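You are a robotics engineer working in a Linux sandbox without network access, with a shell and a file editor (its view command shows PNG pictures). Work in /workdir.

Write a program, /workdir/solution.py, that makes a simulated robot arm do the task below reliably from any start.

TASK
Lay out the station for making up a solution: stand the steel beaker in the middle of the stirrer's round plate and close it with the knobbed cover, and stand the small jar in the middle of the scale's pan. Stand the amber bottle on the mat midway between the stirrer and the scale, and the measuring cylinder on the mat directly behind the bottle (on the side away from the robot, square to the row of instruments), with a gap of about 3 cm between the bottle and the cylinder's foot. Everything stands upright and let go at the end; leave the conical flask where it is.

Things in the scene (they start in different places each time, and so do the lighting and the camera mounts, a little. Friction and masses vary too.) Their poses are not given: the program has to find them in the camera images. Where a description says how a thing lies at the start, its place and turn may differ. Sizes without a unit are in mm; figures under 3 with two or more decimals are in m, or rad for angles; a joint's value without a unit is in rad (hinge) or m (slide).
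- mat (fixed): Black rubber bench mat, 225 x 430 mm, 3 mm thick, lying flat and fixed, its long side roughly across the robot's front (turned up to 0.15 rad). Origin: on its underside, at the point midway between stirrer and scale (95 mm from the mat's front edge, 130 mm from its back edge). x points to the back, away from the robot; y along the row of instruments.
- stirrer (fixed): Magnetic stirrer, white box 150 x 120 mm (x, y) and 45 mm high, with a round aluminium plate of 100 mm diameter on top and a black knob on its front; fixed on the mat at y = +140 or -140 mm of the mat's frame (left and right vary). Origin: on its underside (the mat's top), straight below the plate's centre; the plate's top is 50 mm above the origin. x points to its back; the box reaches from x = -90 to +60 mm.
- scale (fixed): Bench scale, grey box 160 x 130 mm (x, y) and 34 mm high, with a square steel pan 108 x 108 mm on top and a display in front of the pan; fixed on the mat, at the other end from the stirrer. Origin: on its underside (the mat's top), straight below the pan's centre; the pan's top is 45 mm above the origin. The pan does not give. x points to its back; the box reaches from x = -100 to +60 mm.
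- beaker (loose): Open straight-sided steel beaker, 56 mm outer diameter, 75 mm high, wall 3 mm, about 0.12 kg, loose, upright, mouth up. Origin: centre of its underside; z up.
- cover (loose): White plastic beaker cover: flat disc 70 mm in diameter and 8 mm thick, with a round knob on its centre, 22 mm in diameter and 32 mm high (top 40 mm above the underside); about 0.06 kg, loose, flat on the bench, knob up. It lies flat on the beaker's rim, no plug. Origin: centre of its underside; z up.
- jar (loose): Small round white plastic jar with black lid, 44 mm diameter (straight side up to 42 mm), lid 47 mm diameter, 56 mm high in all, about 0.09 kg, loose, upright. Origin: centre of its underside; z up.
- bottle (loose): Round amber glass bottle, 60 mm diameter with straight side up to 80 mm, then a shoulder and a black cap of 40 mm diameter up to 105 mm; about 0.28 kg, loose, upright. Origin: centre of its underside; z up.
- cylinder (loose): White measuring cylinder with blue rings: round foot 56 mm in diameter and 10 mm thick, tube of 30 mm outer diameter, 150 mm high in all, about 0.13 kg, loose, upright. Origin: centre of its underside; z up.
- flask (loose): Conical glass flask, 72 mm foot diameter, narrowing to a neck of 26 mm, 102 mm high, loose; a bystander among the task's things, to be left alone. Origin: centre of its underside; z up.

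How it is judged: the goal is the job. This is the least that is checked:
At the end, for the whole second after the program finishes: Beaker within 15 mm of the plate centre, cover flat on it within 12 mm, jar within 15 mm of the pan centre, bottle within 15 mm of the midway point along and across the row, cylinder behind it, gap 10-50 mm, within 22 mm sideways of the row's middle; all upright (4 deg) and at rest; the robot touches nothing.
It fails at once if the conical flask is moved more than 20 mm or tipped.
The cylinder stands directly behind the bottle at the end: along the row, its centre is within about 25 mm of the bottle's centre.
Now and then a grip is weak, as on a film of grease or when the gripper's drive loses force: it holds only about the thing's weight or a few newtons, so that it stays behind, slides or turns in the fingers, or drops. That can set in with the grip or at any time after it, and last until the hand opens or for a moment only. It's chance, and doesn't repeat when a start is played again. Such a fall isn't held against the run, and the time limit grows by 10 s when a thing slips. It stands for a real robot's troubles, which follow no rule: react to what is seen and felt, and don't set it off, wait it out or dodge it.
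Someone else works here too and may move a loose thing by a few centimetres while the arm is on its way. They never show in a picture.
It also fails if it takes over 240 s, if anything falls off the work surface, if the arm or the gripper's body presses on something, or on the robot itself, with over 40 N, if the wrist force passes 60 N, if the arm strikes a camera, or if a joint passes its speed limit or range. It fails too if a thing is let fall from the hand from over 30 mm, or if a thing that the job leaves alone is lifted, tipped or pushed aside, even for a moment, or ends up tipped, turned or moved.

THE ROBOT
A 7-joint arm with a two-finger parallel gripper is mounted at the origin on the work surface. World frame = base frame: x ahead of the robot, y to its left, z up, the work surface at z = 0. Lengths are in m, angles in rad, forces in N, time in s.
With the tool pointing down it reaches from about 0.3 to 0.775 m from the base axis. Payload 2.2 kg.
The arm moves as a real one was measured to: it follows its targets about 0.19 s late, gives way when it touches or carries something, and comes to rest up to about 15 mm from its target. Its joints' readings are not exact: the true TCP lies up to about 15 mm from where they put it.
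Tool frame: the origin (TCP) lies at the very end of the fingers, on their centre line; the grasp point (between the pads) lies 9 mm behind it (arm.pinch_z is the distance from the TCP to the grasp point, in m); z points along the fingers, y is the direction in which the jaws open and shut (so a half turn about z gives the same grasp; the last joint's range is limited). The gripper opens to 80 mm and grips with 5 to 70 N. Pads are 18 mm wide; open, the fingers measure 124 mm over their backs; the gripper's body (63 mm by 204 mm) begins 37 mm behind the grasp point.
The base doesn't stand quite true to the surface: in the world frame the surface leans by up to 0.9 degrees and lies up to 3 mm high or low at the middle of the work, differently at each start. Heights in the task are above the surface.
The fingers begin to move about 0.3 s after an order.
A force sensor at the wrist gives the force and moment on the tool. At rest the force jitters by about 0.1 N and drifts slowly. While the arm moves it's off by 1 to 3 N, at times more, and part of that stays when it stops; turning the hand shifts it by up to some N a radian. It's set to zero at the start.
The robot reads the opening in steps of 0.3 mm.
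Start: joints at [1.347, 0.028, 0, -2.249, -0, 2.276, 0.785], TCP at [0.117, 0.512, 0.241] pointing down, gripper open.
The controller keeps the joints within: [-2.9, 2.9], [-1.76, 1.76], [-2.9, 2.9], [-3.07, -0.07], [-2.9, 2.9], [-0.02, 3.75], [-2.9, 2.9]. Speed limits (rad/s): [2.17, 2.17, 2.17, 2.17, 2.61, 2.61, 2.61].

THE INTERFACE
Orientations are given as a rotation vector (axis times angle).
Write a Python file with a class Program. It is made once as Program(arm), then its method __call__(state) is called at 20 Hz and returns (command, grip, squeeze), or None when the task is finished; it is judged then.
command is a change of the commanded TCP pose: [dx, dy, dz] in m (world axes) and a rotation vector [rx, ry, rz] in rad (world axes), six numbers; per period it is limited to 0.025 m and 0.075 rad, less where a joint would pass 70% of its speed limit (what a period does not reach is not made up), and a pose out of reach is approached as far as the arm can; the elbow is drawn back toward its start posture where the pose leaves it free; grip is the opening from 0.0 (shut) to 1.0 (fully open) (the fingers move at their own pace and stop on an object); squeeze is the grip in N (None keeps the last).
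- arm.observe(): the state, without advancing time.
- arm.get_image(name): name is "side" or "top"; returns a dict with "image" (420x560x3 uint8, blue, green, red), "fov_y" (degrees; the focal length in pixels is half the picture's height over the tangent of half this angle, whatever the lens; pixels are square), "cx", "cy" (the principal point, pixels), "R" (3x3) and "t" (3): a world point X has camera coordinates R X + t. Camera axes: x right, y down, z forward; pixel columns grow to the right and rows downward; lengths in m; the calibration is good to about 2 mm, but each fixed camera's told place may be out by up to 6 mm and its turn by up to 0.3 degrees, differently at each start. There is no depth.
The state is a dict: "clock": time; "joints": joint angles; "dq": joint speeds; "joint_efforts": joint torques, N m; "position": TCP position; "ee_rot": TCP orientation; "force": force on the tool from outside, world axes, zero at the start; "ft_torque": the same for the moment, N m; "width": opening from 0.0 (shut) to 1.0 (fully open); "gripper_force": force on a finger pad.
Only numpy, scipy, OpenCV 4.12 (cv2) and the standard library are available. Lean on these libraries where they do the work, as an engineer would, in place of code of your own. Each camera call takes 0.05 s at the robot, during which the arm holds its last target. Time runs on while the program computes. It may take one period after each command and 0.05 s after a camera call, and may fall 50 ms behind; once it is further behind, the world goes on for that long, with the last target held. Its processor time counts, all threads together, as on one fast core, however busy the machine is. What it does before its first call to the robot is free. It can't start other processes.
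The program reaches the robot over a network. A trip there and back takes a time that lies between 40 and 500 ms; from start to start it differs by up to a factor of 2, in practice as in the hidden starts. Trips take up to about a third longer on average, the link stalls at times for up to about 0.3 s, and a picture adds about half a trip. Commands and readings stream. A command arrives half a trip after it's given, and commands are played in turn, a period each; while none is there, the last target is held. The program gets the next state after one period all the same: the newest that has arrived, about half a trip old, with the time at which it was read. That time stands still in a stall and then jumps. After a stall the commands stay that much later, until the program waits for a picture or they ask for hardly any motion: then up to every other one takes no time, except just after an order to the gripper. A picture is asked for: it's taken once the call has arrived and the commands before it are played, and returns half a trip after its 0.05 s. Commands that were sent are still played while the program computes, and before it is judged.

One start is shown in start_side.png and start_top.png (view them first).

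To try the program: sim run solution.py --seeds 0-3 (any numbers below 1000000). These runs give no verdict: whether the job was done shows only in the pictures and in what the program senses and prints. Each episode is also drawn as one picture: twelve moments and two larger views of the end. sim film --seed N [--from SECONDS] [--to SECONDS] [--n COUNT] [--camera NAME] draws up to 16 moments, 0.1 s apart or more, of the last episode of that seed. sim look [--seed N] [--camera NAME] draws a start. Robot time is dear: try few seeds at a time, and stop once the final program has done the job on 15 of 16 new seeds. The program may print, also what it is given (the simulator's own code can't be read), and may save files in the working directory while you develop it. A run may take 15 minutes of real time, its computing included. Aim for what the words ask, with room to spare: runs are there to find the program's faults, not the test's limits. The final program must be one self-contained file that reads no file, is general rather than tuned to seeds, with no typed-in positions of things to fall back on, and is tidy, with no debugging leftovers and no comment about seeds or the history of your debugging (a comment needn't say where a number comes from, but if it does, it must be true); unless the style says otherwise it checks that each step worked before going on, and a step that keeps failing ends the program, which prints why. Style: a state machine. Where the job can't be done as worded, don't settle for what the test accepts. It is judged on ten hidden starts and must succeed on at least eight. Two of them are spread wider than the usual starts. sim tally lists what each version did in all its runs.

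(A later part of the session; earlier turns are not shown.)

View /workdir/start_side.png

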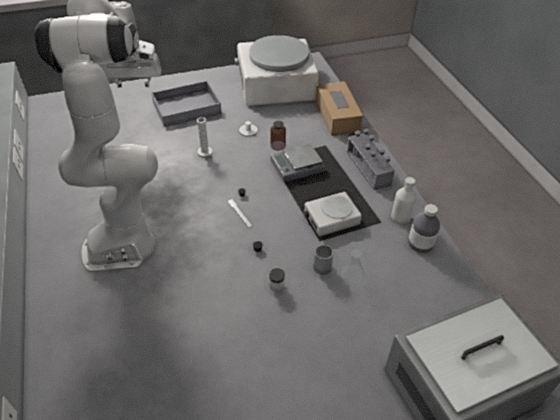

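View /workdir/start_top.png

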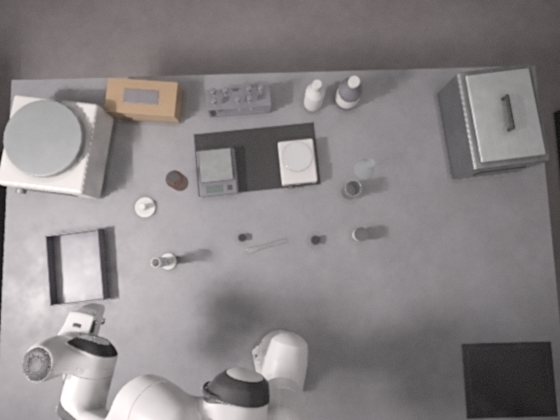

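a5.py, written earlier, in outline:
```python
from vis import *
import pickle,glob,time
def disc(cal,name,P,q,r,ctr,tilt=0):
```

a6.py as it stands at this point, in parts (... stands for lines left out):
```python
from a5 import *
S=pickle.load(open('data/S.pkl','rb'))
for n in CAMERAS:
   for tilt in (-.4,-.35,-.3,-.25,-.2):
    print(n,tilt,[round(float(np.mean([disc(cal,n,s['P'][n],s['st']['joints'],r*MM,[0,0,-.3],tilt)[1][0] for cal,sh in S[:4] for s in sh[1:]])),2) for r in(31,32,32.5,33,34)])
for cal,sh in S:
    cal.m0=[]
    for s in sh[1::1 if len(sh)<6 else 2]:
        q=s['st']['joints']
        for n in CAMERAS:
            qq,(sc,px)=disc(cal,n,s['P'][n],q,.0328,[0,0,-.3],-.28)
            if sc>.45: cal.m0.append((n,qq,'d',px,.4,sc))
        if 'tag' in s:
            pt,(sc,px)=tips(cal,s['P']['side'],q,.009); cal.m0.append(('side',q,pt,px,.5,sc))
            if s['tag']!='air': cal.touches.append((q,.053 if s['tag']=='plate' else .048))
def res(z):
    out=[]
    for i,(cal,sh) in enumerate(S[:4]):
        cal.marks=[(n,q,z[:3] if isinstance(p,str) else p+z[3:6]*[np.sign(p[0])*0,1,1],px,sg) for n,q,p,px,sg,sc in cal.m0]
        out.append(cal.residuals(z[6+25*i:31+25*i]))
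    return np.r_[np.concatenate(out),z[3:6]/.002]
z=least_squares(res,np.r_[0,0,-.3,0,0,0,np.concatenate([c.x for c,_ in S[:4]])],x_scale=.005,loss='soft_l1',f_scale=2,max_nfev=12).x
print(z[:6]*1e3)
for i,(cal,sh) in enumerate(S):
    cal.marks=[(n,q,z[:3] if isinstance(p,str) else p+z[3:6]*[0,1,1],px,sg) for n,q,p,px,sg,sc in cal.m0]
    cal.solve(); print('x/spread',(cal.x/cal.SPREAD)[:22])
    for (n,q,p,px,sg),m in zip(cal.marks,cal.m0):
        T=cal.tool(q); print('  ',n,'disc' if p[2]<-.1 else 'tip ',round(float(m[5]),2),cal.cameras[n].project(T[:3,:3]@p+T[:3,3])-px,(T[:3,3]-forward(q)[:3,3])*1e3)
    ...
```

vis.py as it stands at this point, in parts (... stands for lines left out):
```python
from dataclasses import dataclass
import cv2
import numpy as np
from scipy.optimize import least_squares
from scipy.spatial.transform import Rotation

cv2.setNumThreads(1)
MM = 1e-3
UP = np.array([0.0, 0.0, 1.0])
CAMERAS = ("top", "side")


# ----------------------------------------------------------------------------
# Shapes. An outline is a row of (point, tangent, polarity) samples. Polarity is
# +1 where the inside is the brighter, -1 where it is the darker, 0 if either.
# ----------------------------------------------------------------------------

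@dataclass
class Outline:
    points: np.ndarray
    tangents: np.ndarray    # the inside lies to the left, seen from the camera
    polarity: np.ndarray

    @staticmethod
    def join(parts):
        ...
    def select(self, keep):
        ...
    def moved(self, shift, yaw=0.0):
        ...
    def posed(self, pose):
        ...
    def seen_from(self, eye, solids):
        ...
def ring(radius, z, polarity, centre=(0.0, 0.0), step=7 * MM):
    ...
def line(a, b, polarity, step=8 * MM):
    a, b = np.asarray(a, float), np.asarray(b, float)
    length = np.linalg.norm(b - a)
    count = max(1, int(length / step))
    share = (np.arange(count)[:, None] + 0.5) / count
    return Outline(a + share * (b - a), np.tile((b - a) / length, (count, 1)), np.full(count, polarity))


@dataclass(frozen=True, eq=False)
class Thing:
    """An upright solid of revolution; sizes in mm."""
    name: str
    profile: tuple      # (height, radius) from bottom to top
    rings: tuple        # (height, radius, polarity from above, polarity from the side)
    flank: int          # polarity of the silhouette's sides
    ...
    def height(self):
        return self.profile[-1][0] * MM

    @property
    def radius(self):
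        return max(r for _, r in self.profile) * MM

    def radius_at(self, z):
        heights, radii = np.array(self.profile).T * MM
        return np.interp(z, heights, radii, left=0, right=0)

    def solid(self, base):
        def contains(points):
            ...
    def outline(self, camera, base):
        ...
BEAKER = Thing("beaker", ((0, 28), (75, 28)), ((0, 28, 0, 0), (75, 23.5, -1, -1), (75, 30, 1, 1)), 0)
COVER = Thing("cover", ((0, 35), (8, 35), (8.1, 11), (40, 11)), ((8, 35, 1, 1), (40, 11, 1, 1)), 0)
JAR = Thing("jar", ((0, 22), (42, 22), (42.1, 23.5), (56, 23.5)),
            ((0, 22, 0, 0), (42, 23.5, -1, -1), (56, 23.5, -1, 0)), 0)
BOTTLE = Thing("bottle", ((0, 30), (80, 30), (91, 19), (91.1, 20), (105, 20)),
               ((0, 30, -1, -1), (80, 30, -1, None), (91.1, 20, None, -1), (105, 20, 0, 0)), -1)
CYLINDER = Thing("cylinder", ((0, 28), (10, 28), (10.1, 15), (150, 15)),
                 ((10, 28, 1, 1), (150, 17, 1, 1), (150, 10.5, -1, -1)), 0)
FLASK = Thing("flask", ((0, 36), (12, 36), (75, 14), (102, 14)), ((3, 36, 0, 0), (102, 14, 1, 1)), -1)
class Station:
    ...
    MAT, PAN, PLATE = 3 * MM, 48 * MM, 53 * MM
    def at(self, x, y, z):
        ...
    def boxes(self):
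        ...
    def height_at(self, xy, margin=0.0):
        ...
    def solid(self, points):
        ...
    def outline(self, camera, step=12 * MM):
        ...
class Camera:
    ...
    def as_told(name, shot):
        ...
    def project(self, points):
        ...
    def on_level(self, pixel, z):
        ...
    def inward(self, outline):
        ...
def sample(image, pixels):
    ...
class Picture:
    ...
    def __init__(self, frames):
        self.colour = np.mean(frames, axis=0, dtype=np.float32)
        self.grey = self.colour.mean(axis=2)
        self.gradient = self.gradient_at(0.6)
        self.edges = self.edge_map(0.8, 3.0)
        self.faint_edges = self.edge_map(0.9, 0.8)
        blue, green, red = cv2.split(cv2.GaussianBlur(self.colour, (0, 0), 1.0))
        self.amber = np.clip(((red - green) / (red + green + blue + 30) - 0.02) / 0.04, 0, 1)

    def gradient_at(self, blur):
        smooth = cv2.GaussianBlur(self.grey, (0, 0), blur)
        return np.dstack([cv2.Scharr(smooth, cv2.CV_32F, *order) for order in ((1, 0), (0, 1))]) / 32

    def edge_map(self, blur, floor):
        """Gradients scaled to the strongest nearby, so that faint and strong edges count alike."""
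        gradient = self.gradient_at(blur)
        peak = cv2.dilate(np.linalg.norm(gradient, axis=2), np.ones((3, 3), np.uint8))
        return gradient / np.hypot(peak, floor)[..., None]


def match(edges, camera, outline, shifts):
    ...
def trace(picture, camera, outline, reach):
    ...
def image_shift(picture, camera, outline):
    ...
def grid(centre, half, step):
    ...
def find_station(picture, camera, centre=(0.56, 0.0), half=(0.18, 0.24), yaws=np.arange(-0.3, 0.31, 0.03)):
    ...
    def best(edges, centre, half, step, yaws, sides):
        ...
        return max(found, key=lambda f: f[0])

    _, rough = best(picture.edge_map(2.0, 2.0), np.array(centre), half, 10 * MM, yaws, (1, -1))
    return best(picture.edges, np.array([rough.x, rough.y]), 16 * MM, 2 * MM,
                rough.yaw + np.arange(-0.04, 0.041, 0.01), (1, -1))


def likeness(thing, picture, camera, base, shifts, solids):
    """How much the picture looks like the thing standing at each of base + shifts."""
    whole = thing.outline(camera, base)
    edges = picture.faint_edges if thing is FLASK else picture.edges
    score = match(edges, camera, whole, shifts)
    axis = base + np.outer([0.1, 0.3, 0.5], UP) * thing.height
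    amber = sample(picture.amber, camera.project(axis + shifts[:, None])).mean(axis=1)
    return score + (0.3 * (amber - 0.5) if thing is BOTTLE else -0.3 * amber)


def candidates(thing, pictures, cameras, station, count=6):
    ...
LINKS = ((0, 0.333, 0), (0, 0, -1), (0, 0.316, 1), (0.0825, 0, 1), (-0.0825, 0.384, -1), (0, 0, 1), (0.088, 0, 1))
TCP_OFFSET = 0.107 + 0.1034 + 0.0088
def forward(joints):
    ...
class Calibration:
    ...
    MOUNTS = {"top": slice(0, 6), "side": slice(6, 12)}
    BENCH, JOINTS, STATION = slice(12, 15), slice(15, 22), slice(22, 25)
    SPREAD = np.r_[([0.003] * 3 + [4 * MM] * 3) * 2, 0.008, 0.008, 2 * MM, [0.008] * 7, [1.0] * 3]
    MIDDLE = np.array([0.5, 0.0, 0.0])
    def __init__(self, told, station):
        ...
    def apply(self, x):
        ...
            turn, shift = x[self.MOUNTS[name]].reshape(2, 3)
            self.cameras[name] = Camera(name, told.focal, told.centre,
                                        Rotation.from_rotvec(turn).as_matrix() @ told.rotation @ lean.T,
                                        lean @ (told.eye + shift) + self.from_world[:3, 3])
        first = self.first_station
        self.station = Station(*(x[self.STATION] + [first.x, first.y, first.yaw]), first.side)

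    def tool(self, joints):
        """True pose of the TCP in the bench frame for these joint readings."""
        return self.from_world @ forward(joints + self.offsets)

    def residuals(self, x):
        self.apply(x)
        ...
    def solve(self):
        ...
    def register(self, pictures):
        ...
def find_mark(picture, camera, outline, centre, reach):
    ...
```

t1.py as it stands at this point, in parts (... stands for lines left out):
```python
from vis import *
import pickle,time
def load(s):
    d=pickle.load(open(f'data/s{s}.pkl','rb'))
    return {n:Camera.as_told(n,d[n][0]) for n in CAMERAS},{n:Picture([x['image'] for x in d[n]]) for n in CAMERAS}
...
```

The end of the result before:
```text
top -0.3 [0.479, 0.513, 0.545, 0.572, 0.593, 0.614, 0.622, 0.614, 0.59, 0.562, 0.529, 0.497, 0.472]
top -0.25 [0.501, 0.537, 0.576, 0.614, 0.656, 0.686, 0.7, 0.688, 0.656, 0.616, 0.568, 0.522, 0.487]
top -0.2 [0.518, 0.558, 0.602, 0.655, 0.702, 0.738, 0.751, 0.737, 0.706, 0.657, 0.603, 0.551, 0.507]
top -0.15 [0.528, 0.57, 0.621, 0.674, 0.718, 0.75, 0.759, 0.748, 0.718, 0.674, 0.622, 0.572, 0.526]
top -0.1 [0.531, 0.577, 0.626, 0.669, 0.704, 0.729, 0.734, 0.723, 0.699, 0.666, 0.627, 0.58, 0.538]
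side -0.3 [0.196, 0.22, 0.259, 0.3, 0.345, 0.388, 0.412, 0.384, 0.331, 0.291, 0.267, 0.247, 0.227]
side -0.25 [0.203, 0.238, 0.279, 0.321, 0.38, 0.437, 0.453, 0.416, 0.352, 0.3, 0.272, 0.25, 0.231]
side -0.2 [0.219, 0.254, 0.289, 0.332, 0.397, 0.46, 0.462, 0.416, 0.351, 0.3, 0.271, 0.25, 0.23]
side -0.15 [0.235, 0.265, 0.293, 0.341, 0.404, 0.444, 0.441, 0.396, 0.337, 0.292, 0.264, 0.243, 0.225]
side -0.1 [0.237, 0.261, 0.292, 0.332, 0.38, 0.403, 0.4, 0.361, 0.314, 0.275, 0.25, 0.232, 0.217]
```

```bash
cd /workdir; python3 - <<'E'
s=open('a6.py').read()
s=s[:s.index('for n in CAMERAS:')]+s[s.index('for cal,sh in S:\n'):]
s=s.replace('.0328,[0,0,-.3],-.28','.0323,[0,0,-.293],-.18').replace('sc>.45','sc>.5')
s=s.replace("z[3:6]/.002]","z[3:6]/.002,z[1]/float(sys.argv[1])]").replace('from a5','import sys\nfrom a5').replace("x_scale=.005,loss='soft_l1',f_scale=2,max_nfev=12).x","x_scale=.005,max_nfev=12).x; print('cost',(res(z)**2).sum())")
open('a6.py','w').write(s)
E
export OMP_NUM_THREADS=1 OPENBLAS_NUM_THREADS=1; python3 a6.py 1 | grep -v '^  '; python3 a6.py .0001|head -48
```

```text
cost 264.58373651591785
[  -1.07    5.62 -291.31    0.     -0.48   -3.77]
x/spread [-0.25  0.22 -0.36 -0.31  0.42 -0.33 -1.36  0.65 -0.6   0.   -0.32 -0.08 -0.26  0.88 -0.2   0.53  0.17  0.82 -0.35  0.3  -0.97  0.01]
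x/spread [ 0.9  -0.24  0.34 -0.52 -0.39 -0.8  -0.16 -0.64  0.21 -0.03  0.05 -0.47 -1.05 -0.64 -0.84  0.31  0.84  0.91 -0.59  0.38 -0.55 -0.  ]
x/spread [ 0.71 -0.23  0.48 -0.88 -0.03 -0.64  0.9   0.45 -0.55 -0.53 -0.47  0.11 -1.54 -0.27 -0.54  0.41  0.39  1.14 -0.42  0.17 -0.45 -0.03]
x/spread [-0.5  -1.09 -0.32  0.46 -1.32 -0.13 -1.05  0.28  0.92 -0.37  0.24  0.09  0.13 -1.59  0.13  0.68  0.21  0.81 -1.14  0.51 -0.2   0.03]
x/spread [ 0.88 -0.26  0.31 -0.45 -0.38 -0.8  -0.01 -0.78  0.43 -0.14  0.02 -0.25 -0.92 -0.61 -0.58  0.5   1.02  0.49 -0.5  -0.95 -0.11  0.02]
cost 289.3134595135872
[  -0.74    0.04 -291.13   -0.     -0.53   -6.38]
x/spread [-0.27  0.18 -0.17 -0.33  0.6  -0.33 -1.43  0.73 -0.81  0.09 -0.33 -0.06 -0.3   0.84 -0.23 -0.06  0.09  0.7  -0.51  1.99 -0.85  0.01]
   top disc 0.76 [0.1  0.08] [-4.24  1.51 -3.54]
   side tip  0.41 [ 0.84 -0.3 ] [-4.24  1.51 -3.54]
   top disc 0.74 [-0.32 -0.07] [-3.73  3.9  -3.61]
   side tip  0.41 [-0.89 -0.21] [-3.73  3.9  -3.61]
   top disc 0.82 [-0.2   0.06] [-1.35  5.72 -3.14]
   side disc 0.68 [0.08 0.02] [-1.35  5.72 -3.14]
   side tip  0.45 [0.1 0.1] [-1.35  5.72 -3.14]
   top disc 0.8 [-0.06  0.12] [ 1.79  6.12 -1.78]
   side disc 0.52 [0.13 0.12] [ 1.79  6.12 -1.78]
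   side tip  0.46 [0.06 0.77] [ 1.79  6.12 -1.78]
  touch [0.21 0.01]
x/spread [ 0.78 -0.35  0.59 -0.59 -0.13 -0.85 -0.12 -0.65  0.04 -0.02  0.09 -0.33 -1.1  -0.61 -0.82 -0.24  0.73  0.68 -0.78  1.48 -0.59  0.01]
   top disc 0.75 [0.04 0.05] [ -6.33   0.78 -11.7 ]
   side tip  0.53 [0.6  0.01] [ -6.33   0.78 -11.7 ]
   top disc 0.85 [-0.23  0.14] [-6.45  2.37 -8.84]
   side disc 0.56 [-0.42  0.14] [-6.45  2.37 -8.84]
   side tip  0.47 [ 0.59 -0.3 ] [-6.45  2.37 -8.84]
   top disc 0.75 [-0.05 -0.05] [-5.22  4.68 -6.28]
   side disc 0.75 [-0.16  0.02] [-5.22  4.68 -6.28]
   side tip  0.43 [-0.04 -0.03] [-5.22  4.68 -6.28]
   top disc 0.8 [ 0.07 -0.14] [-2.25  7.02 -5.07]
   side disc 0.55 [ 0.33 -0.04] [-2.25  7.02 -5.07]
   side tip  0.5 [-0.79  0.59] [-2.25  7.02 -5.07]
  touch [ 0.06 -0.12]
x/spread [ 0.59 -0.21  0.7  -0.93  0.13 -0.63  0.8   0.49 -0.74 -0.45 -0.44  0.13 -1.59 -0.28 -0.62 -0.14  0.28  1.03 -0.55  1.92 -0.49 -0.02]
   top disc 0.59 [ 0.08 -0.08] [-6.38  4.36 -9.79]
   side tip  0.48 [ 0.01 -0.33] [-6.38  4.36 -9.79]
   top disc 0.82 [-0.2   0.13] [-5.2   5.27 -6.85]
   side tip  0.5 [-0.12  0.03] [-5.2   5.27 -6.85]
   top disc 0.78 [-0.05  0.11] [-2.96  6.52 -3.2 ]
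   side disc 0.62 [-0.19  0.03] [-2.96  6.52 -3.2 ]
   side tip  0.54 [0.37 0.31] [-2.96  6.52 -3.2 ]
   top disc 0.75 [0.01 0.06] [ 0.96  8.57 -0.21]
   side disc 0.59 [ 0.38 -0.23] [ 0.96  8.57 -0.21]
   side tip  0.55 [-0.41  0.56] [ 0.96  8.57 -0.21]
  touch [-0.03  0.12]
x/spread [-0.54 -1.09 -0.03  0.46 -1.11 -0.15 -1.09  0.22  0.79 -0.43  0.36  0.11  0.11 -1.63  0.17  0.18  0.18  0.69 -1.28  2.31 -0.22  0.01]
   top disc 0.72 [-0.11  0.08] [-9.87  0.6  -5.75]
   side tip  0.52 [0.37 0.48] [-9.87  0.6  -5.75]
   top disc 0.67 [-0.15  0.19] [-7.5   3.98 -3.09]
   side tip  0.33 [ 0.08 -0.68] [-7.5   3.98 -3.09]
   top disc 0.67 [ 0.06 -0.21] [-4.85  6.95 -3.09]
   side tip  0.42 [ 0.06 -0.19] [-4.85  6.95 -3.09]
   top disc 0.81 [ 0.07 -0.09] [-2.29  7.46 -6.23]
   side tip  0.53 [-0.27  0.87] [-2.29  7.46 -6.23]
```

```bash
cd /workdir; cat >> a6.py <<'E'
print('ablation')
for cal,sh in S[:4]:
    full=[cal.tool(s['st']['joints'])[:3,3]-cal.station.at(0,0,0) for s in sh[1:]]; M=cal.marks; Tc=cal.touches
    for name,m,t in(('no touch',M,[]),('disc only',[k for k in M if k[2][2]<-.1],[]),('disc+touch',[k for k in M if k[2][2]<-.1],Tc)):
        cal.marks=m;cal.touches=t;cal.solve();cal.solve()
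        print(name,*[(cal.tool(s['st']['joints'])[:3,3]-cal.station.at(0,0,0)-f)*1e3 for s,f in zip(sh[1:],full)])
E
export OMP_NUM_THREADS=1 OPENBLAS_NUM_THREADS=1; python3 a6.py 1 | sed -n '/ablation/,$p'
```

```text
ablation
no touch [-0.28 -0.95  1.95] [-0.29 -0.63  1.49] [-0.39 -0.66  1.08] [-0.61 -0.75  0.69]
disc only [2.15 0.5  3.62] [ 2.61 -0.74  2.37] [ 2.05 -2.09  1.48] [ 1.18 -3.27  1.01]
disc+touch [2.25 0.82 0.29] [ 2.33 -0.54  0.06] [ 1.85 -1.54 -0.04] [ 1.29 -2.23  0.05]
no touch [-0.06 -0.22  0.53] [-0.01 -0.02  0.3 ] [-0.03 -0.01 -0.11] [-0.1  -0.16 -0.53]
disc only [ 1.65 -0.24  1.22] [ 1.47 -0.72  0.81] [ 1.   -1.09  0.22] [ 0.11 -1.64 -0.3 ]
disc+touch [1.76 0.03 0.13] [ 1.45 -0.66  0.04] [ 0.99 -0.95 -0.  ] [ 0.23 -1.23  0.01]
no touch [-0.14 -0.28  0.32] [-0.1  -0.26  0.44] [-0.11 -0.25  0.48] [-0.19 -0.19  0.48]
disc only [ 0.45 -0.17  0.83] [ 0.55 -0.59  0.54] [ 0.42 -1.08  0.18] [-0.29 -1.79 -0.04]
disc+touch [ 0.49 -0.07  0.27] [ 0.52 -0.56  0.06] [ 0.38 -1.01 -0.09] [-0.25 -1.6  -0.1 ]
no touch [ 0.05 -0.06  0.27] [0.01 0.03 0.06] [ 0.01  0.03 -0.13] [ 0.04 -0.05 -0.24]
disc only [ 1.22 -1.04 -1.13] [ 0.68 -1.26 -1.36] [ 0.24 -1.46 -1.64] [-0.25 -1.63 -1.86]
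disc+touch [ 1.17 -0.75 -0.21] [ 1.02 -1.11 -0.08] [ 0.64 -1.52 -0.11] [-0.12 -1.7  -0.43]
```

```bash
cd /workdir; python3 - <<'E'
s=open('vis.py').read()
a=s.index('def likeness('); b=s.index('# ----------------------------------------------------------------------------\n# Calibration')
s=s[:a].rstrip()+'\n\n\n'+s[b:]
s=s.replace('''        self.faint_edges = self.edge_map(0.9, 0.8)
''','''        self.glass_edges = self.edge_map(0.9, 0.8, ceiling=20.0)
''').replace('def edge_map(self, blur, floor):','def edge_map(self, blur, floor, ceiling=np.inf):').replace(
'return gradient / np.hypot(peak, floor)[..., None]','return gradient / (np.hypot(peak, floor) * (1 + (peak / ceiling) ** 2))[..., None]')
s=s.replace('''        self.grey = self.colour.mean(axis=2)''','''        self.grey = cv2.transform(self.colour, np.full((1, 3), 1 / 3))''')
s=s.replace('peak = cv2.dilate(np.linalg.norm(gradient, axis=2),','peak = cv2.dilate(cv2.magnitude(*cv2.split(gradient)),')
open('part1.py','w').write(s)
E
cat > part2.py <<'E'


def sight_wrist(calibration, name, picture, joints):
    """Adds a sighting of the dark round cap on top of the wrist; says whether it was seen."""
    joints = np.append(joints[:6], np.pi / 4)      # the cap does not turn with the last joint
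    cap = np.eye(4)
    cap[:3, :3], cap[:3, 3] = Rotation.from_euler("y", np.pi - CAP_TILT).as_matrix(), CAP_CENTRE
    pose = calibration.tool(joints) @ cap
    outline = ring(CAP_RADIUS, 0.0, -1, step=5 * MM).posed(pose)
    score, pixel = find_mark(picture, calibration.cameras[name], outline, pose[:3, 3], calibration.doubt)
    if score > 0.5:
        calibration.marks.append((name, joints, CAP_CENTRE, pixel, 0.35))
    return score > 0.5


def sight_tips(calibration, picture, joints):
    """Adds a sighting of the shut black fingertips from the side."""
    camera, pose = calibration.cameras["side"], calibration.tool(joints)
    facing = np.sign((camera.eye - pose[:3, 3]) @ pose[:3, 0])
    centre = np.array([9 * facing, 0, -3.8]) * MM
    corners = centre + np.array([(0, facing, -1.3), (0, facing, 0), (0, -facing, 0), (0, -facing, -1.3)]) * 9 * MM
    outline = Outline.join([line(a, b, -1, 2 * MM) for a, b in zip(corners, corners[1:])]).posed(pose)
    score, pixel = find_mark(picture, camera, outline, pose[:3, :3] @ centre + pose[:3, 3], 15 * MM)
    if score > 0.38:
        calibration.marks.append(("side", joints, centre, pixel, 0.6))


# ----------------------------------------------------------------------------
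# The scene: where the things are, and how much room that leaves
# ----------------------------------------------------------------------------

class Scene:
    def __init__(self, calibration):
        self.calibration = calibration
        self.sightings = {}     # thing -> (height of its underside, {camera: pixel of its middle})

    @property
    def station(self):
        return self.calibration.station

    def position(self, thing):
        """Follows the calibration as that improves, because sightings are kept as pixels."""
        level, pixels = self.sightings[thing]
        middles = [self.calibration.cameras[name].on_level(pixel, level + thing.height / 2)
                   for name, pixel in pixels.items()]
        return np.append(np.average(middles, axis=0, weights=[1 + (name == "top") for name in pixels])[:2], level)

    def assume(self, thing, base):
        middle = base + UP * thing.height / 2
        self.sightings[thing] = (base[2], {"top": self.calibration.cameras["top"].project(middle)})

    def others(self, thing):
        return {other: self.position(other) for other in self.sightings if other is not thing}

    def covered(self):
        return COVER in self.sightings and self.position(COVER)[2] > BEAKER.height - MM

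    def outline(self, thing, name, base, solids=()):
        """The part of the thing's outline that a camera sees, and its share of the whole."""
        camera = self.calibration.cameras[name]
        whole = thing.outline(camera, base)
        seen = whole.seen_from(camera.eye, [self.station.solid, *solids]
                               + [other.solid(at) for other, at in self.others(thing).items()])
        return seen, len(seen.points) / len(whole.points)

    def likeness(self, thing, name, picture, outline, base, shifts):
        camera = self.calibration.cameras[name]
        score = match(picture.glass_edges if thing is FLASK else picture.edges, camera, outline, shifts)
        axis = base + np.outer([0.1, 0.3, 0.5], UP) * thing.height
        amber = sample(picture.amber, camera.project(axis + shifts[:, None])).mean(axis=1)
        return score + (0.1 * amber if thing is BOTTLE else -0.3 * amber)

    def vacant(self, thing, places):
        """Whether the thing could stand at each place without being inside another."""
        free = np.ones(len(places), bool)
        for other, at in self.others(thing).items():
            if abs(at[2] - places[0, 2]) < BEAKER.height - MM:
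                free &= np.hypot(*(places - at)[:, :2].T) > 0.85 * (thing.radius + other.radius)
        return free

    def search_near(self, thing, pictures, base, reach, solids=()):
        """The best match on the level of `base` and within `reach` of it: (score, place)."""
        for half, step in ((reach, 3 * MM), (3 * MM, 1.5 * MM)):
            shifts, views = grid((0, 0), half, step), []
            for name, picture in pictures.items():
                outline, share = self.outline(thing, name, base, solids)
                if share > 0.35:
                    views.append(self.likeness(thing, name, picture, outline, base, shifts))
            if not views:
                return 0.0, base
            scores = np.mean(views, axis=0) * self.vacant(thing, base + shifts)
            base = base + shifts[scores.argmax()]
        return scores.max(), base

    def search_everywhere(self, thing, pictures, count=4):
        """The likeliest places on bench, mat and instruments, as (score, place)."""
        tile, places, scores = 100 * MM, [], []
        for base in grid(SEARCH_CENTRE, SEARCH_HALF - tile / 2, tile):
            here = base + grid((0, 0), tile / 2, 5 * MM)
            here[:, 2] = self.station.height_at(here)
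            here = here[self.station.height_at(here, 0.5 * thing.radius) < here[:, 2] + 6 * MM]
            if len(here):
                places.append(here)
                scores.append(sum(self.likeness(thing, name, picture, thing.outline(self.calibration.cameras[name], base),
                                                base, here - base) for name, picture in pictures.items()))
        places, scores, found = np.concatenate(places), np.concatenate(scores), []
        for other, at in self.others(thing).items():
            scores[np.hypot(*(places - at)[:, :2].T) < 0.85 * (thing.radius + other.radius)] = -1
        for _ in range(count):
            base = places[scores.argmax()]
            found.append(self.search_near(thing, pictures, base, 6 * MM))
            scores[np.linalg.norm(places - base, axis=1) < 30 * MM] = -1
        return sorted(found, key=lambda f: -f[0])

    def record(self, thing, pictures, base, solids=()):
        pixels = {}
        for name, picture in pictures.items():
            camera = self.calibration.cameras[name]
            outline, share = self.outline(thing, name, base, solids)
            if share > 0.35:
                pixels[name] = camera.project(base + UP * thing.height / 2) + image_shift(picture, camera, outline)
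        self.sightings[thing] = (base[2], pixels)

    def track(self, thing, pictures, solids=(), level=0.3):
        """Looks for the thing at or near its last place and updates it; says whether it was seen."""
        last = self.position(thing)
        score, base = self.search_near(thing, pictures, last, 66 * MM, solids)
        if score < level:
            return False
        before = self.sightings[thing]
        self.record(thing, pictures, base, solids)
        if len(pictures) < len(before[1]) and np.linalg.norm(self.position(thing) - last) < 3.5 * MM:
            self.sightings[thing] = before      # not moved: two views are better than one
        return True

    def survey(self, pictures):
        """Finds everything in an unobstructed pair of pictures; returns the things not found."""
        for thing in sorted(self.sightings, key=lambda t: t is not COVER):
            hidden = thing is BEAKER and self.covered()
            if not hidden and not self.track(thing, pictures) and thing is not FLASK:
                del self.sightings[thing]
        for thing in SEARCH_ORDER:
            if thing not in self.sightings:
                score, base = self.search_everywhere(thing, pictures)[0]
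                if score > (0.15 if thing is FLASK else 0.3):
                    self.record(thing, pictures, base)
        return [thing for thing in SEARCH_ORDER if thing not in self.sightings]

    def goal(self, thing):
        """Where the thing's underside belongs."""
        station = self.station
        if thing is BEAKER:
            return station.at(0, 140 * MM * station.side, station.PLATE)
        if thing is JAR:
            return station.at(0, -140 * MM * station.side, station.PAN)
        if thing is BOTTLE:
            return station.at(0, 0, station.MAT)
        if thing is COVER:
            return self.position(BEAKER) + UP * BEAKER.height
        behind = station.at(BOTTLE.radius + GAP + CYLINDER.radius, 0, 0) - station.at(0, 0, 0)
        return self.position(BOTTLE) + behind

    def error(self, thing):
        return np.linalg.norm(self.position(thing) - self.goal(thing))

    def columns(self, without):
        """All but one thing, and the instruments, as upright columns: rows of (x, y, radius, top)."""
        rows = [(*at[:2], max(r0, r1) * MM, at[2] + z1 * MM) for other, at in self.others(without).items()
                for (_, r0), (z1, r1) in other.steps]
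        spots = self.station.at(*grid((-0.02, 0), (0.08, 0.21), 10 * MM).T)
        tops = self.station.height_at(spots)
        raised = tops > Station.MAT
        return np.vstack(rows + [np.c_[spots[raised, :2], np.full(raised.sum(), 5 * MM), tops[raised]]])

    def clearance(self, columns, tcp, yaw, opening):
        """Sideways room around the hand, pointing down, with its TCP at `tcp`."""
        local = np.abs(Rotation.from_euler("z", -yaw).apply(np.c_[columns[:, :2] - tcp[:2], columns[:, 2] * 0]))
        room = 1.0
        for half_x, half_y, above in hand_boxes(opening):
            gaps = np.hypot(*np.maximum(local[:, :2] - [half_x, half_y], 0).T) - columns[:, 2]
            room = min(room, gaps[columns[:, 3] > tcp[2] + above - 8 * MM].min(initial=1.0))
        return room

    def best_yaw(self, thing, base, opening):
        """The hand's turn at a thing standing on `base`: roomy, and leaving the side camera its view."""
        tcp, columns = base + UP * GRIPS[thing].height, self.columns(thing)
        view = base - self.calibration.cameras["side"].eye
        square, options = np.arctan2(view[1], view[0]), []
        for yaw in square + np.radians(np.arange(-100, 91, 5)):
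            if WRIST_RANGE[0] < yaw - np.arctan2(base[1], base[0]) < WRIST_RANGE[1]:
                room = self.clearance(columns, tcp, yaw, opening)
                extent = np.abs(Rotation.from_euler("z", yaw).as_matrix()[:2, :2]) @ HAND_HALF
                inside = np.min(SEARCH_HALF - np.abs(tcp[:2] - SEARCH_CENTRE) - extent)
                merit = min(room, 30 * MM) + 0.5 * min(inside, 20 * MM) - 4 * MM * abs(yaw - square)
                options.append((merit, yaw, room))
        return max(options)[1:]

    def route(self, start, end, load=None):
        """A low, short, level curve for the TCP that clears everything: an array of points."""
        columns, share = self.columns(load), np.linspace(0, 1, 25)[:, None]
        parts = [(0.065, 0.0), (np.hypot(*HAND_HALF), HAND_ABOVE)]      # radius, height above the TCP
        floor = max(start[2], end[2])
        if load:
            parts = [(0.055, 0.0), parts[1], (load.radius, -GRIPS[load].height)]
            floor = max(floor, GRIPS[load].height + CARRY_HEIGHT)
        chord = end[:2] - start[:2]
        normal = np.array([-chord[1], chord[0]]) / max(np.linalg.norm(chord), 0.1)
        loose = np.array([(*at[:2], other.radius, 3 if other is FLASK else 1) for other, at in self.others(load).items()])
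        options = []
        for bow in np.arange(-0.4, 0.41, 0.05):
            path = start[:2] + share * chord + 2 * share * (1 - share) * bow * normal
            gaps = cdist(path, columns[:, :2]).min(axis=0) - columns[:, 2]
            height = max([floor] + [columns[gaps < radius + SIDE_MARGIN, 3].max(initial=0) + TOP_MARGIN - above
                                    for radius, above in parts])
            radii = np.hypot(*path.T)
            cost = np.linalg.norm(np.diff(path, axis=0), axis=1).sum() + (5 if load else 2) * height
            cost += 50 * (max(0, min(0.34, radii[0], radii[-1]) - radii.min()) + max(0, radii.max() - max(0.72, radii[0], radii[-1])))
            if load:
                passing = cdist(path, loose[:, :2]).min(axis=0) - loose[:, 2] - load.radius
                cost += 5 * loose[:, 3] @ np.maximum(0.04 - passing, 0)
            options.append((cost, np.c_[path, np.full(len(path), height)]))
        return min(options, key=lambda option: option[0])[1]


def hand_boxes(opening):
    """Fingers, body and wrist as (half size along x, along y, height of the underside above the TCP)."""
    return (11 * MM, opening / 2 + 22 * MM, 0.0), (*HAND_HALF, HAND_ABOVE), (50 * MM, 90 * MM, 110 * MM)


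def hand_solid(tcp, yaw, opening):
    """What the hand hides from a camera."""
    def contains(points):
        dx, dy, dz = np.moveaxis(points - tcp, -1, 0)
        x, y = np.abs(np.cos(yaw) * dx + np.sin(yaw) * dy), np.abs(np.cos(yaw) * dy - np.sin(yaw) * dx)
        between_fingers = (y < opening / 2) & (dz < HAND_ABOVE)
        return np.any([(x < hx) & (y < hy) & (dz > above) for hx, hy, above in hand_boxes(opening)], axis=0) & ~between_fingers
    return contains


# ----------------------------------------------------------------------------
# Motion. The methods that take time are generators which yield once a period.
# ----------------------------------------------------------------------------

class GripLost(Exception):
    """The thing is no longer between the fingers."""


class Robot:
    def __init__(self, state):
        self.state, self.calibration = state, None
        self.commanded = state["position"].copy()
        self.commanded_turn = Rotation.from_rotvec(state["ee_rot"])
        ahead = self.commanded_turn.apply([1, 0, 0])
        self.target, self.yaw = self.commanded.copy(), np.arctan2(ahead[1], ahead[0])
        self.trim = np.zeros(3)         # makes up for friction and load
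        self.opening = FULL_OPENING
        self.held_width = None
        self.history = deque([state], maxlen=5)

    def update(self, state):
        self.state = state
        self.history.append(state)

    def pose(self):
        joints = self.state["joints"]
        return self.calibration.tool(joints) if self.calibration else forward(joints)

    @property
    def tcp(self):
        return self.pose()[:3, 3]

    @property
    def width(self):
        return self.state["width"] * FULL_OPENING

    @property
    def force(self):
        return np.median([state["force"] for state in list(self.history)[-3:]], axis=0)

    def steady(self, key, rate):
        """Whether a reading has lately changed more slowly than `rate`."""
        old, new = self.history[0], self.history[-1]
        return np.linalg.norm(new[key] - old[key]) < rate * (new["clock"] - old["clock"])

    def command(self):
        """The step that makes the true hand go to the target."""
        true, read = self.pose(), forward(self.state["joints"])
        step = self.target + self.trim - (true - read)[:3, 3] - self.commanded
        wanted = Rotation.from_matrix(read[:3, :3] @ true[:3, :3].T) * Rotation.from_euler("xz", [np.pi, self.yaw])
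        turn = (wanted * self.commanded_turn.inv()).as_rotvec()
        step, turn = (v * min(1, limit / max(np.linalg.norm(v), 1e-9)) for v, limit in ((step, 0.022), (turn, 0.06)))
        self.commanded = self.commanded + step
        self.commanded_turn = Rotation.from_rotvec(turn) * self.commanded_turn
        return np.r_[step, turn]

    def tick(self, trimmed=0):
        """One period, trimming the first `trimmed` axes toward the target and minding the grip."""
        clock = self.state["clock"]
        yield
        if self.held_width and self.width < self.held_width - 6 * MM:
            raise GripLost
        error = (self.target - self.tcp)[:trimmed]
        gain = TRIM_GAIN * min(self.state["clock"] - clock, 2 * PERIOD)
        self.trim[:trimmed] = np.clip(self.trim[:trimmed] + gain * np.clip(error, -8 * MM, 8 * MM), -20 * MM, 20 * MM)

    def wait(self, seconds):
        for _ in range(round(seconds / PERIOD)):
            yield from self.tick()

    def follow(self, path, yaw=None, speed=0.25, trimmed=0, guard=None):
        """Moves smoothly through the points; returns False if `guard` stopped it."""
        path = np.vstack([self.target, path])
        distance = np.r_[0, np.cumsum(np.linalg.norm(np.diff(path, axis=0), axis=1))]
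        first_yaw, turn = self.yaw, 0.0 if yaw is None else yaw - self.yaw
        seconds = max(distance[-1] / speed, abs(turn) / 0.7, np.sqrt(6 * distance[-1] / ACCELERATION), PERIOD)
        for u in np.linspace(0, 1, int(np.ceil(seconds / PERIOD)) + 1)[1:]:
            share = u * u * (3 - 2 * u)
            self.target = np.array([np.interp(share * distance[-1], distance, axis) for axis in path.T])
            self.yaw = first_yaw + share * turn
            yield from self.tick(trimmed)
            if guard and guard():
                return False
        return True

    def to_height(self, z, **options):
        return (yield from self.follow(np.append(self.target[:2], z), **options))

    def travel(self, route, yaw, speed=0.25):
        yield from self.to_height(route[0, 2], speed=0.15)
        self.trim[:] = 0
        yield from self.follow(route, yaw, speed)

    def arrive(self, guard=None):
        """Waits for the arm, which lags, to come to rest; returns False if `guard` stopped it."""
        for count in range(round(3 / PERIOD)):
            if count * PERIOD > 0.45 and self.steady("position", 12 * MM):
                break
            yield from self.tick()
            if guard and guard():
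                return False
        return True

    def settle(self, across=1.5 * MM, up=2.5 * MM, guard=None):
        """Trims until the hand rests on the target; says whether it got close."""
        if not (yield from self.arrive(guard)):
            return False
        for _ in range(round(3 / PERIOD)):
            error = self.target - self.tcp
            if np.hypot(*error[:2]) < across and abs(error[2]) < up and self.steady("position", 5 * MM):
                break
            yield from self.tick(trimmed=3)
            if guard and guard():
                return False
        return np.linalg.norm(self.target - self.tcp) < 3 * max(across, up)

    def pushed(self, newtons):
        """A guard that trips when the upward force has grown by this much from now."""
        rest = self.force[2]
        return lambda: self.force[2] > rest + newtons

    def feel_down(self, expected, depth):
        """Sinks until the hand or its load touches, at most `depth` below the expected height."""
        touched = self.pushed(CONTACT_FORCE)
        for _ in range(round(8 / PERIOD)):
            if touched():
                return True
            speed = 30 * MM if self.target[2] > expected else 12 * MM
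            if self.tcp[2] < expected - depth or self.target[2] < expected - depth - 15 * MM:
                break
            self.target[2] -= speed * PERIOD
            yield from self.tick(trimmed=2)
        return False

    def set_fingers(self, opening):
        """Orders the opening and waits until the fingers are there or have stopped on something."""
        self.opening, before = opening, self.width
        for _ in range(round(3 / PERIOD)):
            yield from self.tick()
            stopped = abs(self.width - before) > 3 * MM and self.steady("width", 0.03)
            if stopped or abs(self.width - opening) < 1.5 * MM:
                break


# ----------------------------------------------------------------------------
# The state machine. Each state is a generator that returns the next state.
# ----------------------------------------------------------------------------

class Program:
    def __init__(self, arm):
        self.arm = arm
        self.robot = self.scene = self.calibration = None
        self.thing = self.destination = None
        self.tries = Counter()
        self.checked = False        # whether nothing has been handled since the last survey
        self.machine = self.run()

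    def __call__(self, state):
        self.robot = self.robot or Robot(state)
        self.robot.update(state)
        try:
            next(self.machine)
        except StopIteration:
            return None
        return self.robot.command(), self.robot.opening / FULL_OPENING, SQUEEZE

    def run(self):
        state = self.find_layout
        while state:
            try:
                state = yield from state()
            except GripLost:
                state = self.recover

    def retry(self, step, state, reason):
        """The state to go on with after a failed step, or the end if that step keeps failing."""
        self.tries[step] += 1
        self.log(reason)
        return state if self.tries[step] < MAX_TRIES else self.stop(f"{reason}, {MAX_TRIES} times")

    def stop(self, reason):
        self.log(f"stopped: {reason}")
        return self.withdraw

    def log(self, text):
        print(f"{self.robot.state['clock']:6.1f} s  {text}")

    def look(self, names=CAMERAS, frames=1):
        """Takes pictures, and the state that goes with them."""
        shots = {name: [self.arm.get_image(name) for _ in range(frames)] for name in names}
        self.robot.update(self.arm.observe())
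        self.told = {name: Camera.as_told(name, shots[name][0]) for name in names}
        return {name: Picture([shot["image"] for shot in shots[name]]) for name in names}

    def look_at_hand(self):
        """Looks with both cameras and improves the calibration by what they see of the hand."""
        pictures = self.look()
        joints = self.robot.state["joints"]
        for name in CAMERAS:
            sight_wrist(self.calibration, name, pictures[name], joints)
        if self.robot.width < 2 * MM:
            sight_tips(self.calibration, pictures["side"], joints)
        self.calibration.solve()
        return pictures["side"]

    def glance(self, picture, wanted):
        """Updates the things in a side picture; says whether the wanted one is among those seen."""
        solids = [hand_solid(self.robot.tcp, self.robot.yaw, self.robot.width)]
        if self.robot.held_width:
            solids.append(self.thing.solid(self.robot.tcp - UP * GRIPS[self.thing].height))
        seen = [thing for thing in list(self.scene.sightings)
                if thing is not FLASK and not (thing is BEAKER and self.scene.covered())
                and self.scene.track(thing, {"side": picture}, solids, 0.25 if thing is wanted else 0.4)]
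        return wanted in seen

    def go_to(self, point, yaw, load=None):
        yield from self.robot.travel(self.scene.route(self.robot.target, point, load), yaw, 0.2 if load else 0.27)
        yield from self.robot.to_height(point[2], speed=0.15)

    def find_layout(self):
        """From the start pose, which hides nothing: finds the station and the things."""
        self.park, self.park_yaw = self.robot.target.copy(), self.robot.yaw
        pictures = self.look(frames=2)
        yield
        score, station = find_station(pictures["top"], self.told["top"])
        if score < 0.35:
            return self.retry("layout", self.find_layout, "the station was not found")
        self.calibration = Calibration(self.told, station)
        self.calibration.register(pictures)
        self.scene = Scene(self.calibration)
        missing = self.scene.survey(pictures)
        if missing:
            return self.retry("layout", self.find_layout, f"the {missing[0].name} was not found")
        self.calibration.pairs = [(level + thing.height / 2, pixels["top"], pixels["side"])
                                  for thing, (level, pixels) in self.scene.sightings.items()
                                  if len(pixels) == 2 and thing is not FLASK]
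        self.calibration.solve()
        self.cover_home = self.scene.position(COVER)
        self.robot.calibration = self.calibration
        return self.calibrate

    def calibrate(self):
        """Shows the shut hand to the cameras left and right, and touches the scale's pan between."""
        robot = self.robot
        robot.opening = 0.0
        for spot in (SHOW_POSES[0], None, SHOW_POSES[1]):
            if spot is None:
                pan = self.scene.goal(JAR)
                yield from self.go_to(pan + UP * 30 * MM, SHOW_YAW)
                yield from robot.arrive()
                if not (yield from robot.feel_down(pan[2], 20 * MM)):
                    return self.retry("calibrate", self.calibrate, "the pan was not felt")
                yield from robot.wait(0.2)
                self.calibration.touches.append((robot.state["joints"], pan[2]))
            else:
                yield from self.go_to(np.array(spot), SHOW_YAW)
                yield from robot.arrive()
                yield from robot.wait(0.2)
            self.look_at_hand()
        if sum(name == "top" for name, *_ in self.calibration.marks) < 2:
            return self.retry("calibrate", self.calibrate, "the wrist was not seen")
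        return self.choose

    def choose(self):
        """Picks the next thing to move, the tall ones first as far as there is room."""
        yield
        scene = self.scene
        astray = [thing for thing in WORK_ORDER if scene.error(thing) > TOLERANCE]
        if not astray:
            return self.finish if self.checked else self.survey
        if self.robot.state["clock"] > LAST_START:
            return self.stop(f"no time is left for the {astray[0].name}")
        if BEAKER in astray and scene.covered():
            self.thing, self.destination = COVER, lambda: self.cover_home
            return self.approach
        ready = [thing for thing in astray if RESTS_ON.get(thing) not in astray
                 and scene.vacant(thing, scene.goal(thing)[None])[0]]
        room = {thing: min(scene.best_yaw(thing, scene.position(thing), GRIPS[thing].opening)[1], 12 * MM)
                for thing in ready}
        if not ready or max(room.values()) <= 0:
            return self.retry("room", self.survey, f"there is no room to move the {astray[0].name}")
        self.thing = max(ready, key=room.get)
        self.destination = lambda: scene.goal(self.thing)
        self.tries[self.thing] += 1
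        if self.tries[self.thing] > MAX_TRIES:
            return self.stop(f"the {self.thing.name} is not in place after {MAX_TRIES} tries")
        return self.approach

    def approach(self):
        """Hovers over the thing and looks again, since it may have been moved meanwhile."""
        robot, scene, thing = self.robot, self.scene, self.thing
        robot.opening, self.checked = GRIPS[thing].opening, False
        for _ in range(MAX_TRIES):
            base = scene.position(thing)
            yaw, room = scene.best_yaw(thing, base, robot.opening)
            if room <= 0:
                return self.choose
            for above in np.arange(30, 140, 15) * MM:
                hover = base + UP * (thing.height + above)
                hand = hand_solid(hover, yaw, robot.opening)
                if scene.outline(thing, "side", base, [hand])[1] > 0.85 * scene.outline(thing, "side", base)[1]:
                    break
            yield from self.go_to(hover, yaw)
            yield from robot.settle(across=4 * MM, up=10 * MM)
            if not self.glance(self.look_at_hand(), thing):
                self.log(f"the {thing.name} is not seen under the hand")
                return self.survey
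            now = scene.position(thing)
            room_now = scene.clearance(scene.columns(thing), now + UP * GRIPS[thing].height, yaw, robot.opening)
            if np.linalg.norm(now - base) < 8 * MM and room_now > min(room, 15 * MM) - 5 * MM:
                return self.grasp
            self.log(f"the {thing.name} or a neighbour has been moved")
        return self.survey

    def grasp(self):
        robot, thing, grip = self.robot, self.thing, GRIPS[self.thing]
        base = self.scene.position(thing)
        yield from robot.follow(base + UP * (thing.height + 12 * MM), speed=0.12)
        yield from robot.settle(across=2.5 * MM, up=8 * MM)
        blocked = robot.pushed(5.0)
        if not ((yield from robot.to_height(base[2] + grip.height, speed=0.05, trimmed=2, guard=blocked))
                and (yield from robot.settle(guard=blocked))):
            self.log(f"the hand did not get down around the {thing.name}")
            return self.recover
        yield from robot.set_fingers(0.0)
        if abs(robot.width - grip.width) > 4 * MM:
            self.log(f"the fingers shut to {robot.width / MM:.0f} mm, which is not the {thing.name}")
            return self.recover
        robot.held_width = robot.width
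        self.origin, self.hang = base, robot.tcp[2] - base[2]
        del self.scene.sightings[thing]
        return self.carry

    def carry(self):
        robot, scene, thing = self.robot, self.scene, self.thing
        goal = self.destination()
        yaw, _ = scene.best_yaw(thing, goal, GRIPS[thing].release)
        yield from self.go_to(goal + UP * (self.hang + HOVER), yaw, thing)
        yield from robot.settle(across=3 * MM, up=8 * MM)
        self.glance(self.look_at_hand(), BEAKER)
        return self.set_down

    def set_down(self):
        robot, thing = self.robot, self.thing
        goal = self.destination()
        yield from robot.follow(np.append(goal[:2], robot.target[2]), speed=0.05)
        yield from robot.settle(up=8 * MM)
        if not (yield from robot.feel_down(goal[2] + self.hang, 8 * MM)):
            return self.stop("nothing felt")
        self.scene.assume(thing, np.append(robot.tcp[:2], goal[2]))
        return self.release

    def release(self):
        robot, thing = self.robot, self.thing
        robot.held_width = None
        robot.target[2] = robot.tcp[2] - robot.trim[2] - 3 * MM
        yield from robot.set_fingers(GRIPS[thing].release)
        yield from robot.to_height(self.scene.position(thing)[2] + thing.height + 25 * MM, speed=0.1)
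        self.log(f"set down the {thing.name}")
        return self.choose

    def recover(self):
        """After a missed or lost grip: opens, rises and takes stock."""
        robot = self.robot
        if robot.held_width:
            self.log(f"the {self.thing.name} slipped from the fingers")
        robot.held_width = None
        robot.target = robot.tcp
        yield from robot.set_fingers(GRIPS[self.thing].opening)
        yield from robot.to_height(max(robot.target[2], self.park[2]), speed=0.12)
        return self.survey

    def survey(self):
        """Takes the arm out of both cameras' view and finds everything anew."""
        yield from self.go_to(self.park, self.park_yaw)
        yield from self.robot.arrive()
        missing = self.scene.survey(self.look())
        if missing:
            return self.retry("survey", self.survey, f"the {missing[0].name} is not seen standing anywhere")
        self.checked = True
        return self.choose

    def finish(self):
        yield
        self.log("done; off by " + ", ".join(f"{t.name} {self.scene.error(t) / MM:.1f} mm" for t in WORK_ORDER))

    def withdraw(self):
        yield from self.robot.wait(0.5)
E
cat > consts.py <<'E'
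@dataclass(frozen=True)
class Grip:
    height: float       # of the TCP above the thing's underside
    width: float        # of the thing between the pads
    opening: float      # on the way down
    release: float      # on the way back up


GRIPS = {thing: Grip(*(MM * size for size in sizes)) for thing, sizes in {
    BEAKER: (42, 56, 80, 80), COVER: (16, 22, 56, 48), JAR: (21, 45, 76, 72),
    BOTTLE: (89, 40, 76, 70), CYLINDER: (116, 30, 66, 58)}.items()}
SEARCH_ORDER = (BOTTLE, COVER, CYLINDER, JAR, BEAKER, FLASK)    # the most distinctive first
WORK_ORDER = (BOTTLE, CYLINDER, BEAKER, JAR, COVER)
RESTS_ON = {CYLINDER: BOTTLE, COVER: BEAKER}    # whose place depends on whose


E
cat > head.py <<'E'
"""Lays out the station for making up a solution.

Things are found by matching their known outlines to edges in both cameras. The same pictures,
sightings of the hand and one touch of the scale's pan calibrate cameras and arm against each
other. A state machine then moves one thing at a time and checks the result by sight.
"""
from collections import Counter, deque
from dataclasses import dataclass

import cv2
import numpy as np
from scipy.optimize import least_squares
from scipy.spatial.distance import cdist
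from scipy.spatial.transform import Rotation

cv2.setNumThreads(1)

MM = 1e-3
UP = np.array([0.0, 0.0, 1.0])
CAMERAS = ("top", "side")

# The job
GAP = 30 * MM               # between the bottle and the cylinder's foot
TOLERANCE = 7 * MM          # a thing further than this from its place is moved again
MAX_TRIES = 4
LAST_START = 215.0          # s; no move is begun after this
SEARCH_CENTRE, SEARCH_HALF = np.array([0.5, 0.0]), np.array([0.3, 0.6])     # the bench within reach

# The hand
FULL_OPENING = 80 * MM
HAND_HALF, HAND_ABOVE = np.array([33, 103]) * MM, 46 * MM      # its body, and how far above the TCP
WRIST_RANGE = (-1.8, 3.2)   # hand's turn against the arm's bearing, well inside the last joint's range
CAP_CENTRE, CAP_RADIUS, CAP_TILT = np.array([-1.0, 5.6, -291.3]) * MM, 32.3 * MM, 0.18
SHOW_POSES, SHOW_YAW = ((0.42, 0.36, 0.19), (0.42, -0.36, 0.19)), 1.25

# Motion
PERIOD = 0.05
ACCELERATION = 0.8
TRIM_GAIN = 1.1             # 1/s, low enough for the lag of arm and network
SQUEEZE, CONTACT_FORCE = 40.0, 2.5
SIDE_MARGIN, TOP_MARGIN = 20 * MM, 25 * MM
CARRY_HEIGHT = 45 * MM      # of a load above the bare bench, where small items lie about
HOVER = 22 * MM


E
python3 - <<'E'
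s=open('part1.py').read()
s=s[s.index('# -----'):]
s=s.replace('@dataclass\nclass Station',open('consts.py').read()+'@dataclass\nclass Station')
s=s.replace('''    def radius_at(self, z):''','''    @property
    def steps(self):
        """The profile in pieces, with the sloping ones cut up."""
        heights = np.union1d([z for z, _ in self.profile], np.arange(0, self.profile[-1][0], 25))
        points = list(zip(heights, np.interp(heights, *np.array(self.profile).T)))
        return list(zip(points, points[1:]))

    def radius_at(self, z):''')
s=s.replace('''    def tool(self, joints):''','''    @property
    def doubt(self):
        """How far from its computed place the hand may be seen."""
        return 30 * MM if len(self.marks) < 6 else 9 * MM

    def tool(self, joints):''')
open('solution.py','w').write(open('head.py').read()+s+open('part2.py').read())
E
cat > dbg.py <<'E'


import pickle
_P=Program
class Program(_P):
    def __init__(s,arm):
        s.T=[];s.I=[];s.ev=[];s.cur=''
        class A:
            def get_image(_,n):
                r=arm.get_image(n); s.I.append((n,r,arm.observe(),s.cur)); return r
            def observe(_): return arm.observe()
        super().__init__(A())
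    def run(s):
        state=s.find_layout
        while state:
            s.cur=state.__name__; s.ev.append((s.cur,s.robot.state['clock'],s.thing and s.thing.name,s.robot.state['joints'],s.robot.yaw,s.robot.tcp,s.robot.target.copy(),s.scene and {t.name:s.scene.position(t) for t in s.scene.sightings}))
            try: state=yield from state()
            except GripLost: state=s.recover
    def __call__(s,st):
        try: r=super().__call__(st)
        except Exception:
            import traceback; print(traceback.format_exc()); r=None
        s.T.append(dict(st,target=s.robot.target.copy(),tcp=s.robot.tcp,cur=s.cur,op=s.robot.opening))
        if r is None:
            c=s.calibration; h=int(abs(s.I[0][1]['t'][0])*1e7); print('id',h)
            for t in WORK_ORDER:
                try: print(t.name,(1e3*(s.scene.position(t)-s.scene.goal(t))).round(1),end='; ')
                except Exception: pass
            pickle.dump(dict(T=s.T,I=s.I,ev=s.ev,cal=dict(x=c.x,marks=c.marks,touches=c.touches,pairs=c.pairs,edges=c.station_edges,st=vars(c.first_station)),
                final={t.name:v for t,v in s.scene.sightings.items()}),open('data/r_%d.pkl'%h,'wb'))
        return r
E
cat > go.sh <<'E'
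cd /workdir; cat solution.py dbg.py > dev.py; sim run dev.py --seeds $1 | tee last.log
python3 - <<'P'
import re,os
for m in re.finditer(r'seed (\d+): (?:(?!\nseed ).)*?id (\d+)',open('last.log').read(),re.S):
    os.replace(f'data/r_{m[2]}.pkl',f'data/run{m[1]}.pkl')
P
E
cat > t4.py <<'E'
from solution import *
import pickle,time
np.set_printoptions(precision=3,suppress=True,linewidth=200)
for s in range(16):
    d=pickle.load(open(f'data/s{s}.pkl','rb')); t=time.time()
    C={n:Camera.as_told(n,d[n][0]) for n in CAMERAS};P={n:Picture([x['image'] for x in d[n]]) for n in CAMERAS}
    cal=Calibration(C,find_station(P['top'],C['top'])[1]); cal.register(P); sc=Scene(cal); o=[]
    for th in SEARCH_ORDER:
        f=sc.search_everywhere(th,P); sc.record(th,P,f[0][1])
        o.append('%s %.2f/%.2f'%(th.name[:3],f[0][0],max([x[0] for x in f[1:] if np.linalg.norm(x[1]-f[0][1])>.02])))
    print(s,*o,sc.position(FLASK),round(time.time()-t,1),'side',np.array([sc.search_near(th,{'side':P['side']},sc.position(th),.066)[0] for th in WORK_ORDER]).round(2),'room',[round(sc.best_yaw(th,sc.position(th),GRIPS[th].opening)[1]*1e3) for th in WORK_ORDER])
E
export OMP_NUM_THREADS=1 OPENBLAS_NUM_THREADS=1; python3 t4.py
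```

```text
0 bot 0.59/0.25 cov 0.65/0.16 cyl 0.32/0.09 jar 0.49/0.34 bea 0.30/0.14 fla 0.28/0.16 [ 0.348 -0.281  0.   ] 4.4 side [0.64 0.3  0.33 0.5  0.64] room [81, 1000, 37, 35, 47]
1 bot 0.63/0.18 cov 0.57/0.15 cyl 0.45/0.10 jar 0.44/0.29 bea 0.39/0.10 fla 0.22/0.21 [ 0.449 -0.451  0.   ] 4.5 side [0.68 0.43 0.46 0.38 0.61] room [109, 1000, 30, 65, 36]
2 bot 0.53/0.24 cov 0.67/0.15 cyl 0.50/0.10 jar 0.46/0.30 bea 0.40/0.11 fla 0.29/0.22 [0.507 0.322 0.   ] 4.5 side [0.52 0.49 0.49 0.41 0.65] room [133, 1000, 32, 51, 77]
3 bot 0.62/0.24 cov 0.64/0.15 cyl 0.40/0.13 jar 0.46/0.30 bea 0.40/0.11 fla 0.27/0.14 [0.32  0.262 0.   ] 4.5 side [0.65 0.43 0.48 0.43 0.63] room [37, 1000, 34, 31, 62]
4 bot 0.52/0.24 cov 0.50/0.16 cyl 0.44/0.12 jar 0.53/0.32 bea 0.42/0.13 fla 0.34/0.12 [0.505 0.295 0.   ] 4.7 side [0.56 0.46 0.47 0.57 0.57] room [35, 1000, 31, 24, 35]
5 bot 0.62/0.20 cov 0.63/0.14 cyl 0.37/0.11 jar 0.43/0.33 bea 0.35/0.14 fla 0.18/0.17 [ 0.37  -0.136  0.   ] 4.8 side [0.66 0.41 0.48 0.32 0.63] room [31, 1000, 70, 31, 92]
6 bot 0.60/0.20 cov 0.64/0.13 cyl 0.37/0.11 jar 0.51/0.37 bea 0.31/0.11 fla 0.26/0.22 [0.45  0.356 0.   ] 4.3 side [0.62 0.44 0.34 0.42 0.62] room [531, 1000, 30, 67, 34]
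7 bot 0.58/0.29 cov 0.55/0.15 cyl 0.48/0.15 jar 0.54/0.32 bea 0.34/0.17 fla 0.34/0.22 [0.401 0.456 0.   ] 4.4 side [0.61 0.54 0.34 0.52 0.62] room [41, 1000, 37, 31, 32]
8 bot 0.61/0.23 cov 0.59/0.14 cyl 0.34/0.11 jar 0.43/0.32 bea 0.37/0.14 fla 0.32/0.20 [ 0.338 -0.274  0.   ] 3.9 side [0.65 0.34 0.42 0.36 0.58] room [82, 1000, 31, 43, 28]
9 bot 0.60/0.23 cov 0.57/0.13 cyl 0.39/0.13 jar 0.43/0.36 bea 0.43/0.14 fla 0.37/0.23 [ 0.525 -0.411  0.   ] 4.8 side [0.63 0.41 0.51 0.38 0.6 ] room [97, 1000, 35, 110, 32]
10 bot 0.60/0.26 cov 0.54/0.14 cyl 0.44/0.11 jar 0.49/0.36 bea 0.37/0.13 fla 0.31/0.18 [ 0.339 -0.272  0.   ] 4.4 side [0.63 0.45 0.42 0.49 0.58] room [595, 1000, 81, 30, 37]
11 bot 0.68/0.29 cov 0.64/0.12 cyl 0.37/0.17 jar 0.52/0.41 bea 0.34/0.23 fla 0.29/0.11 [ 0.4   -0.292  0.   ] 4.8 side [0.67 0.43 0.38 0.47 0.63] room [62, 1000, 22, 62, 44]
12 bot 0.62/0.24 cov 0.64/0.14 cyl 0.35/0.12 jar 0.48/0.39 bea 0.31/0.09 fla 0.32/0.22 [ 0.582 -0.344  0.   ] 4.9 side [0.66 0.33 0.38 0.42 0.64] room [105, 1000, 30, 30, 67]
13 bot 0.63/0.22 cov 0.63/0.15 cyl 0.40/0.15 jar 0.45/0.32 bea 0.43/0.15 fla 0.33/0.17 [0.339 0.258 0.   ] 4.8 side [0.61 0.46 0.52 0.41 0.61] room [76, 1000, 30, 21, 31]
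14 bot 0.64/0.25 cov 0.59/0.15 cyl 0.47/0.14 jar 0.55/0.36 bea 0.34/0.12 fla 0.39/0.20 [0.332 0.239 0.   ] 4.8 side [0.66 0.54 0.39 0.51 0.6 ] room [92, 1000, 64, 32, 98]
15 bot 0.62/0.18 cov 0.64/0.17 cyl 0.44/0.11 jar 0.43/0.32 bea 0.45/0.13 fla 0.33/0.16 [ 0.621 -0.422  0.   ] 4.3 side [0.61 0.5  0.56 0.42 0.68] room [596, 1000, 34, 33, 162]
```

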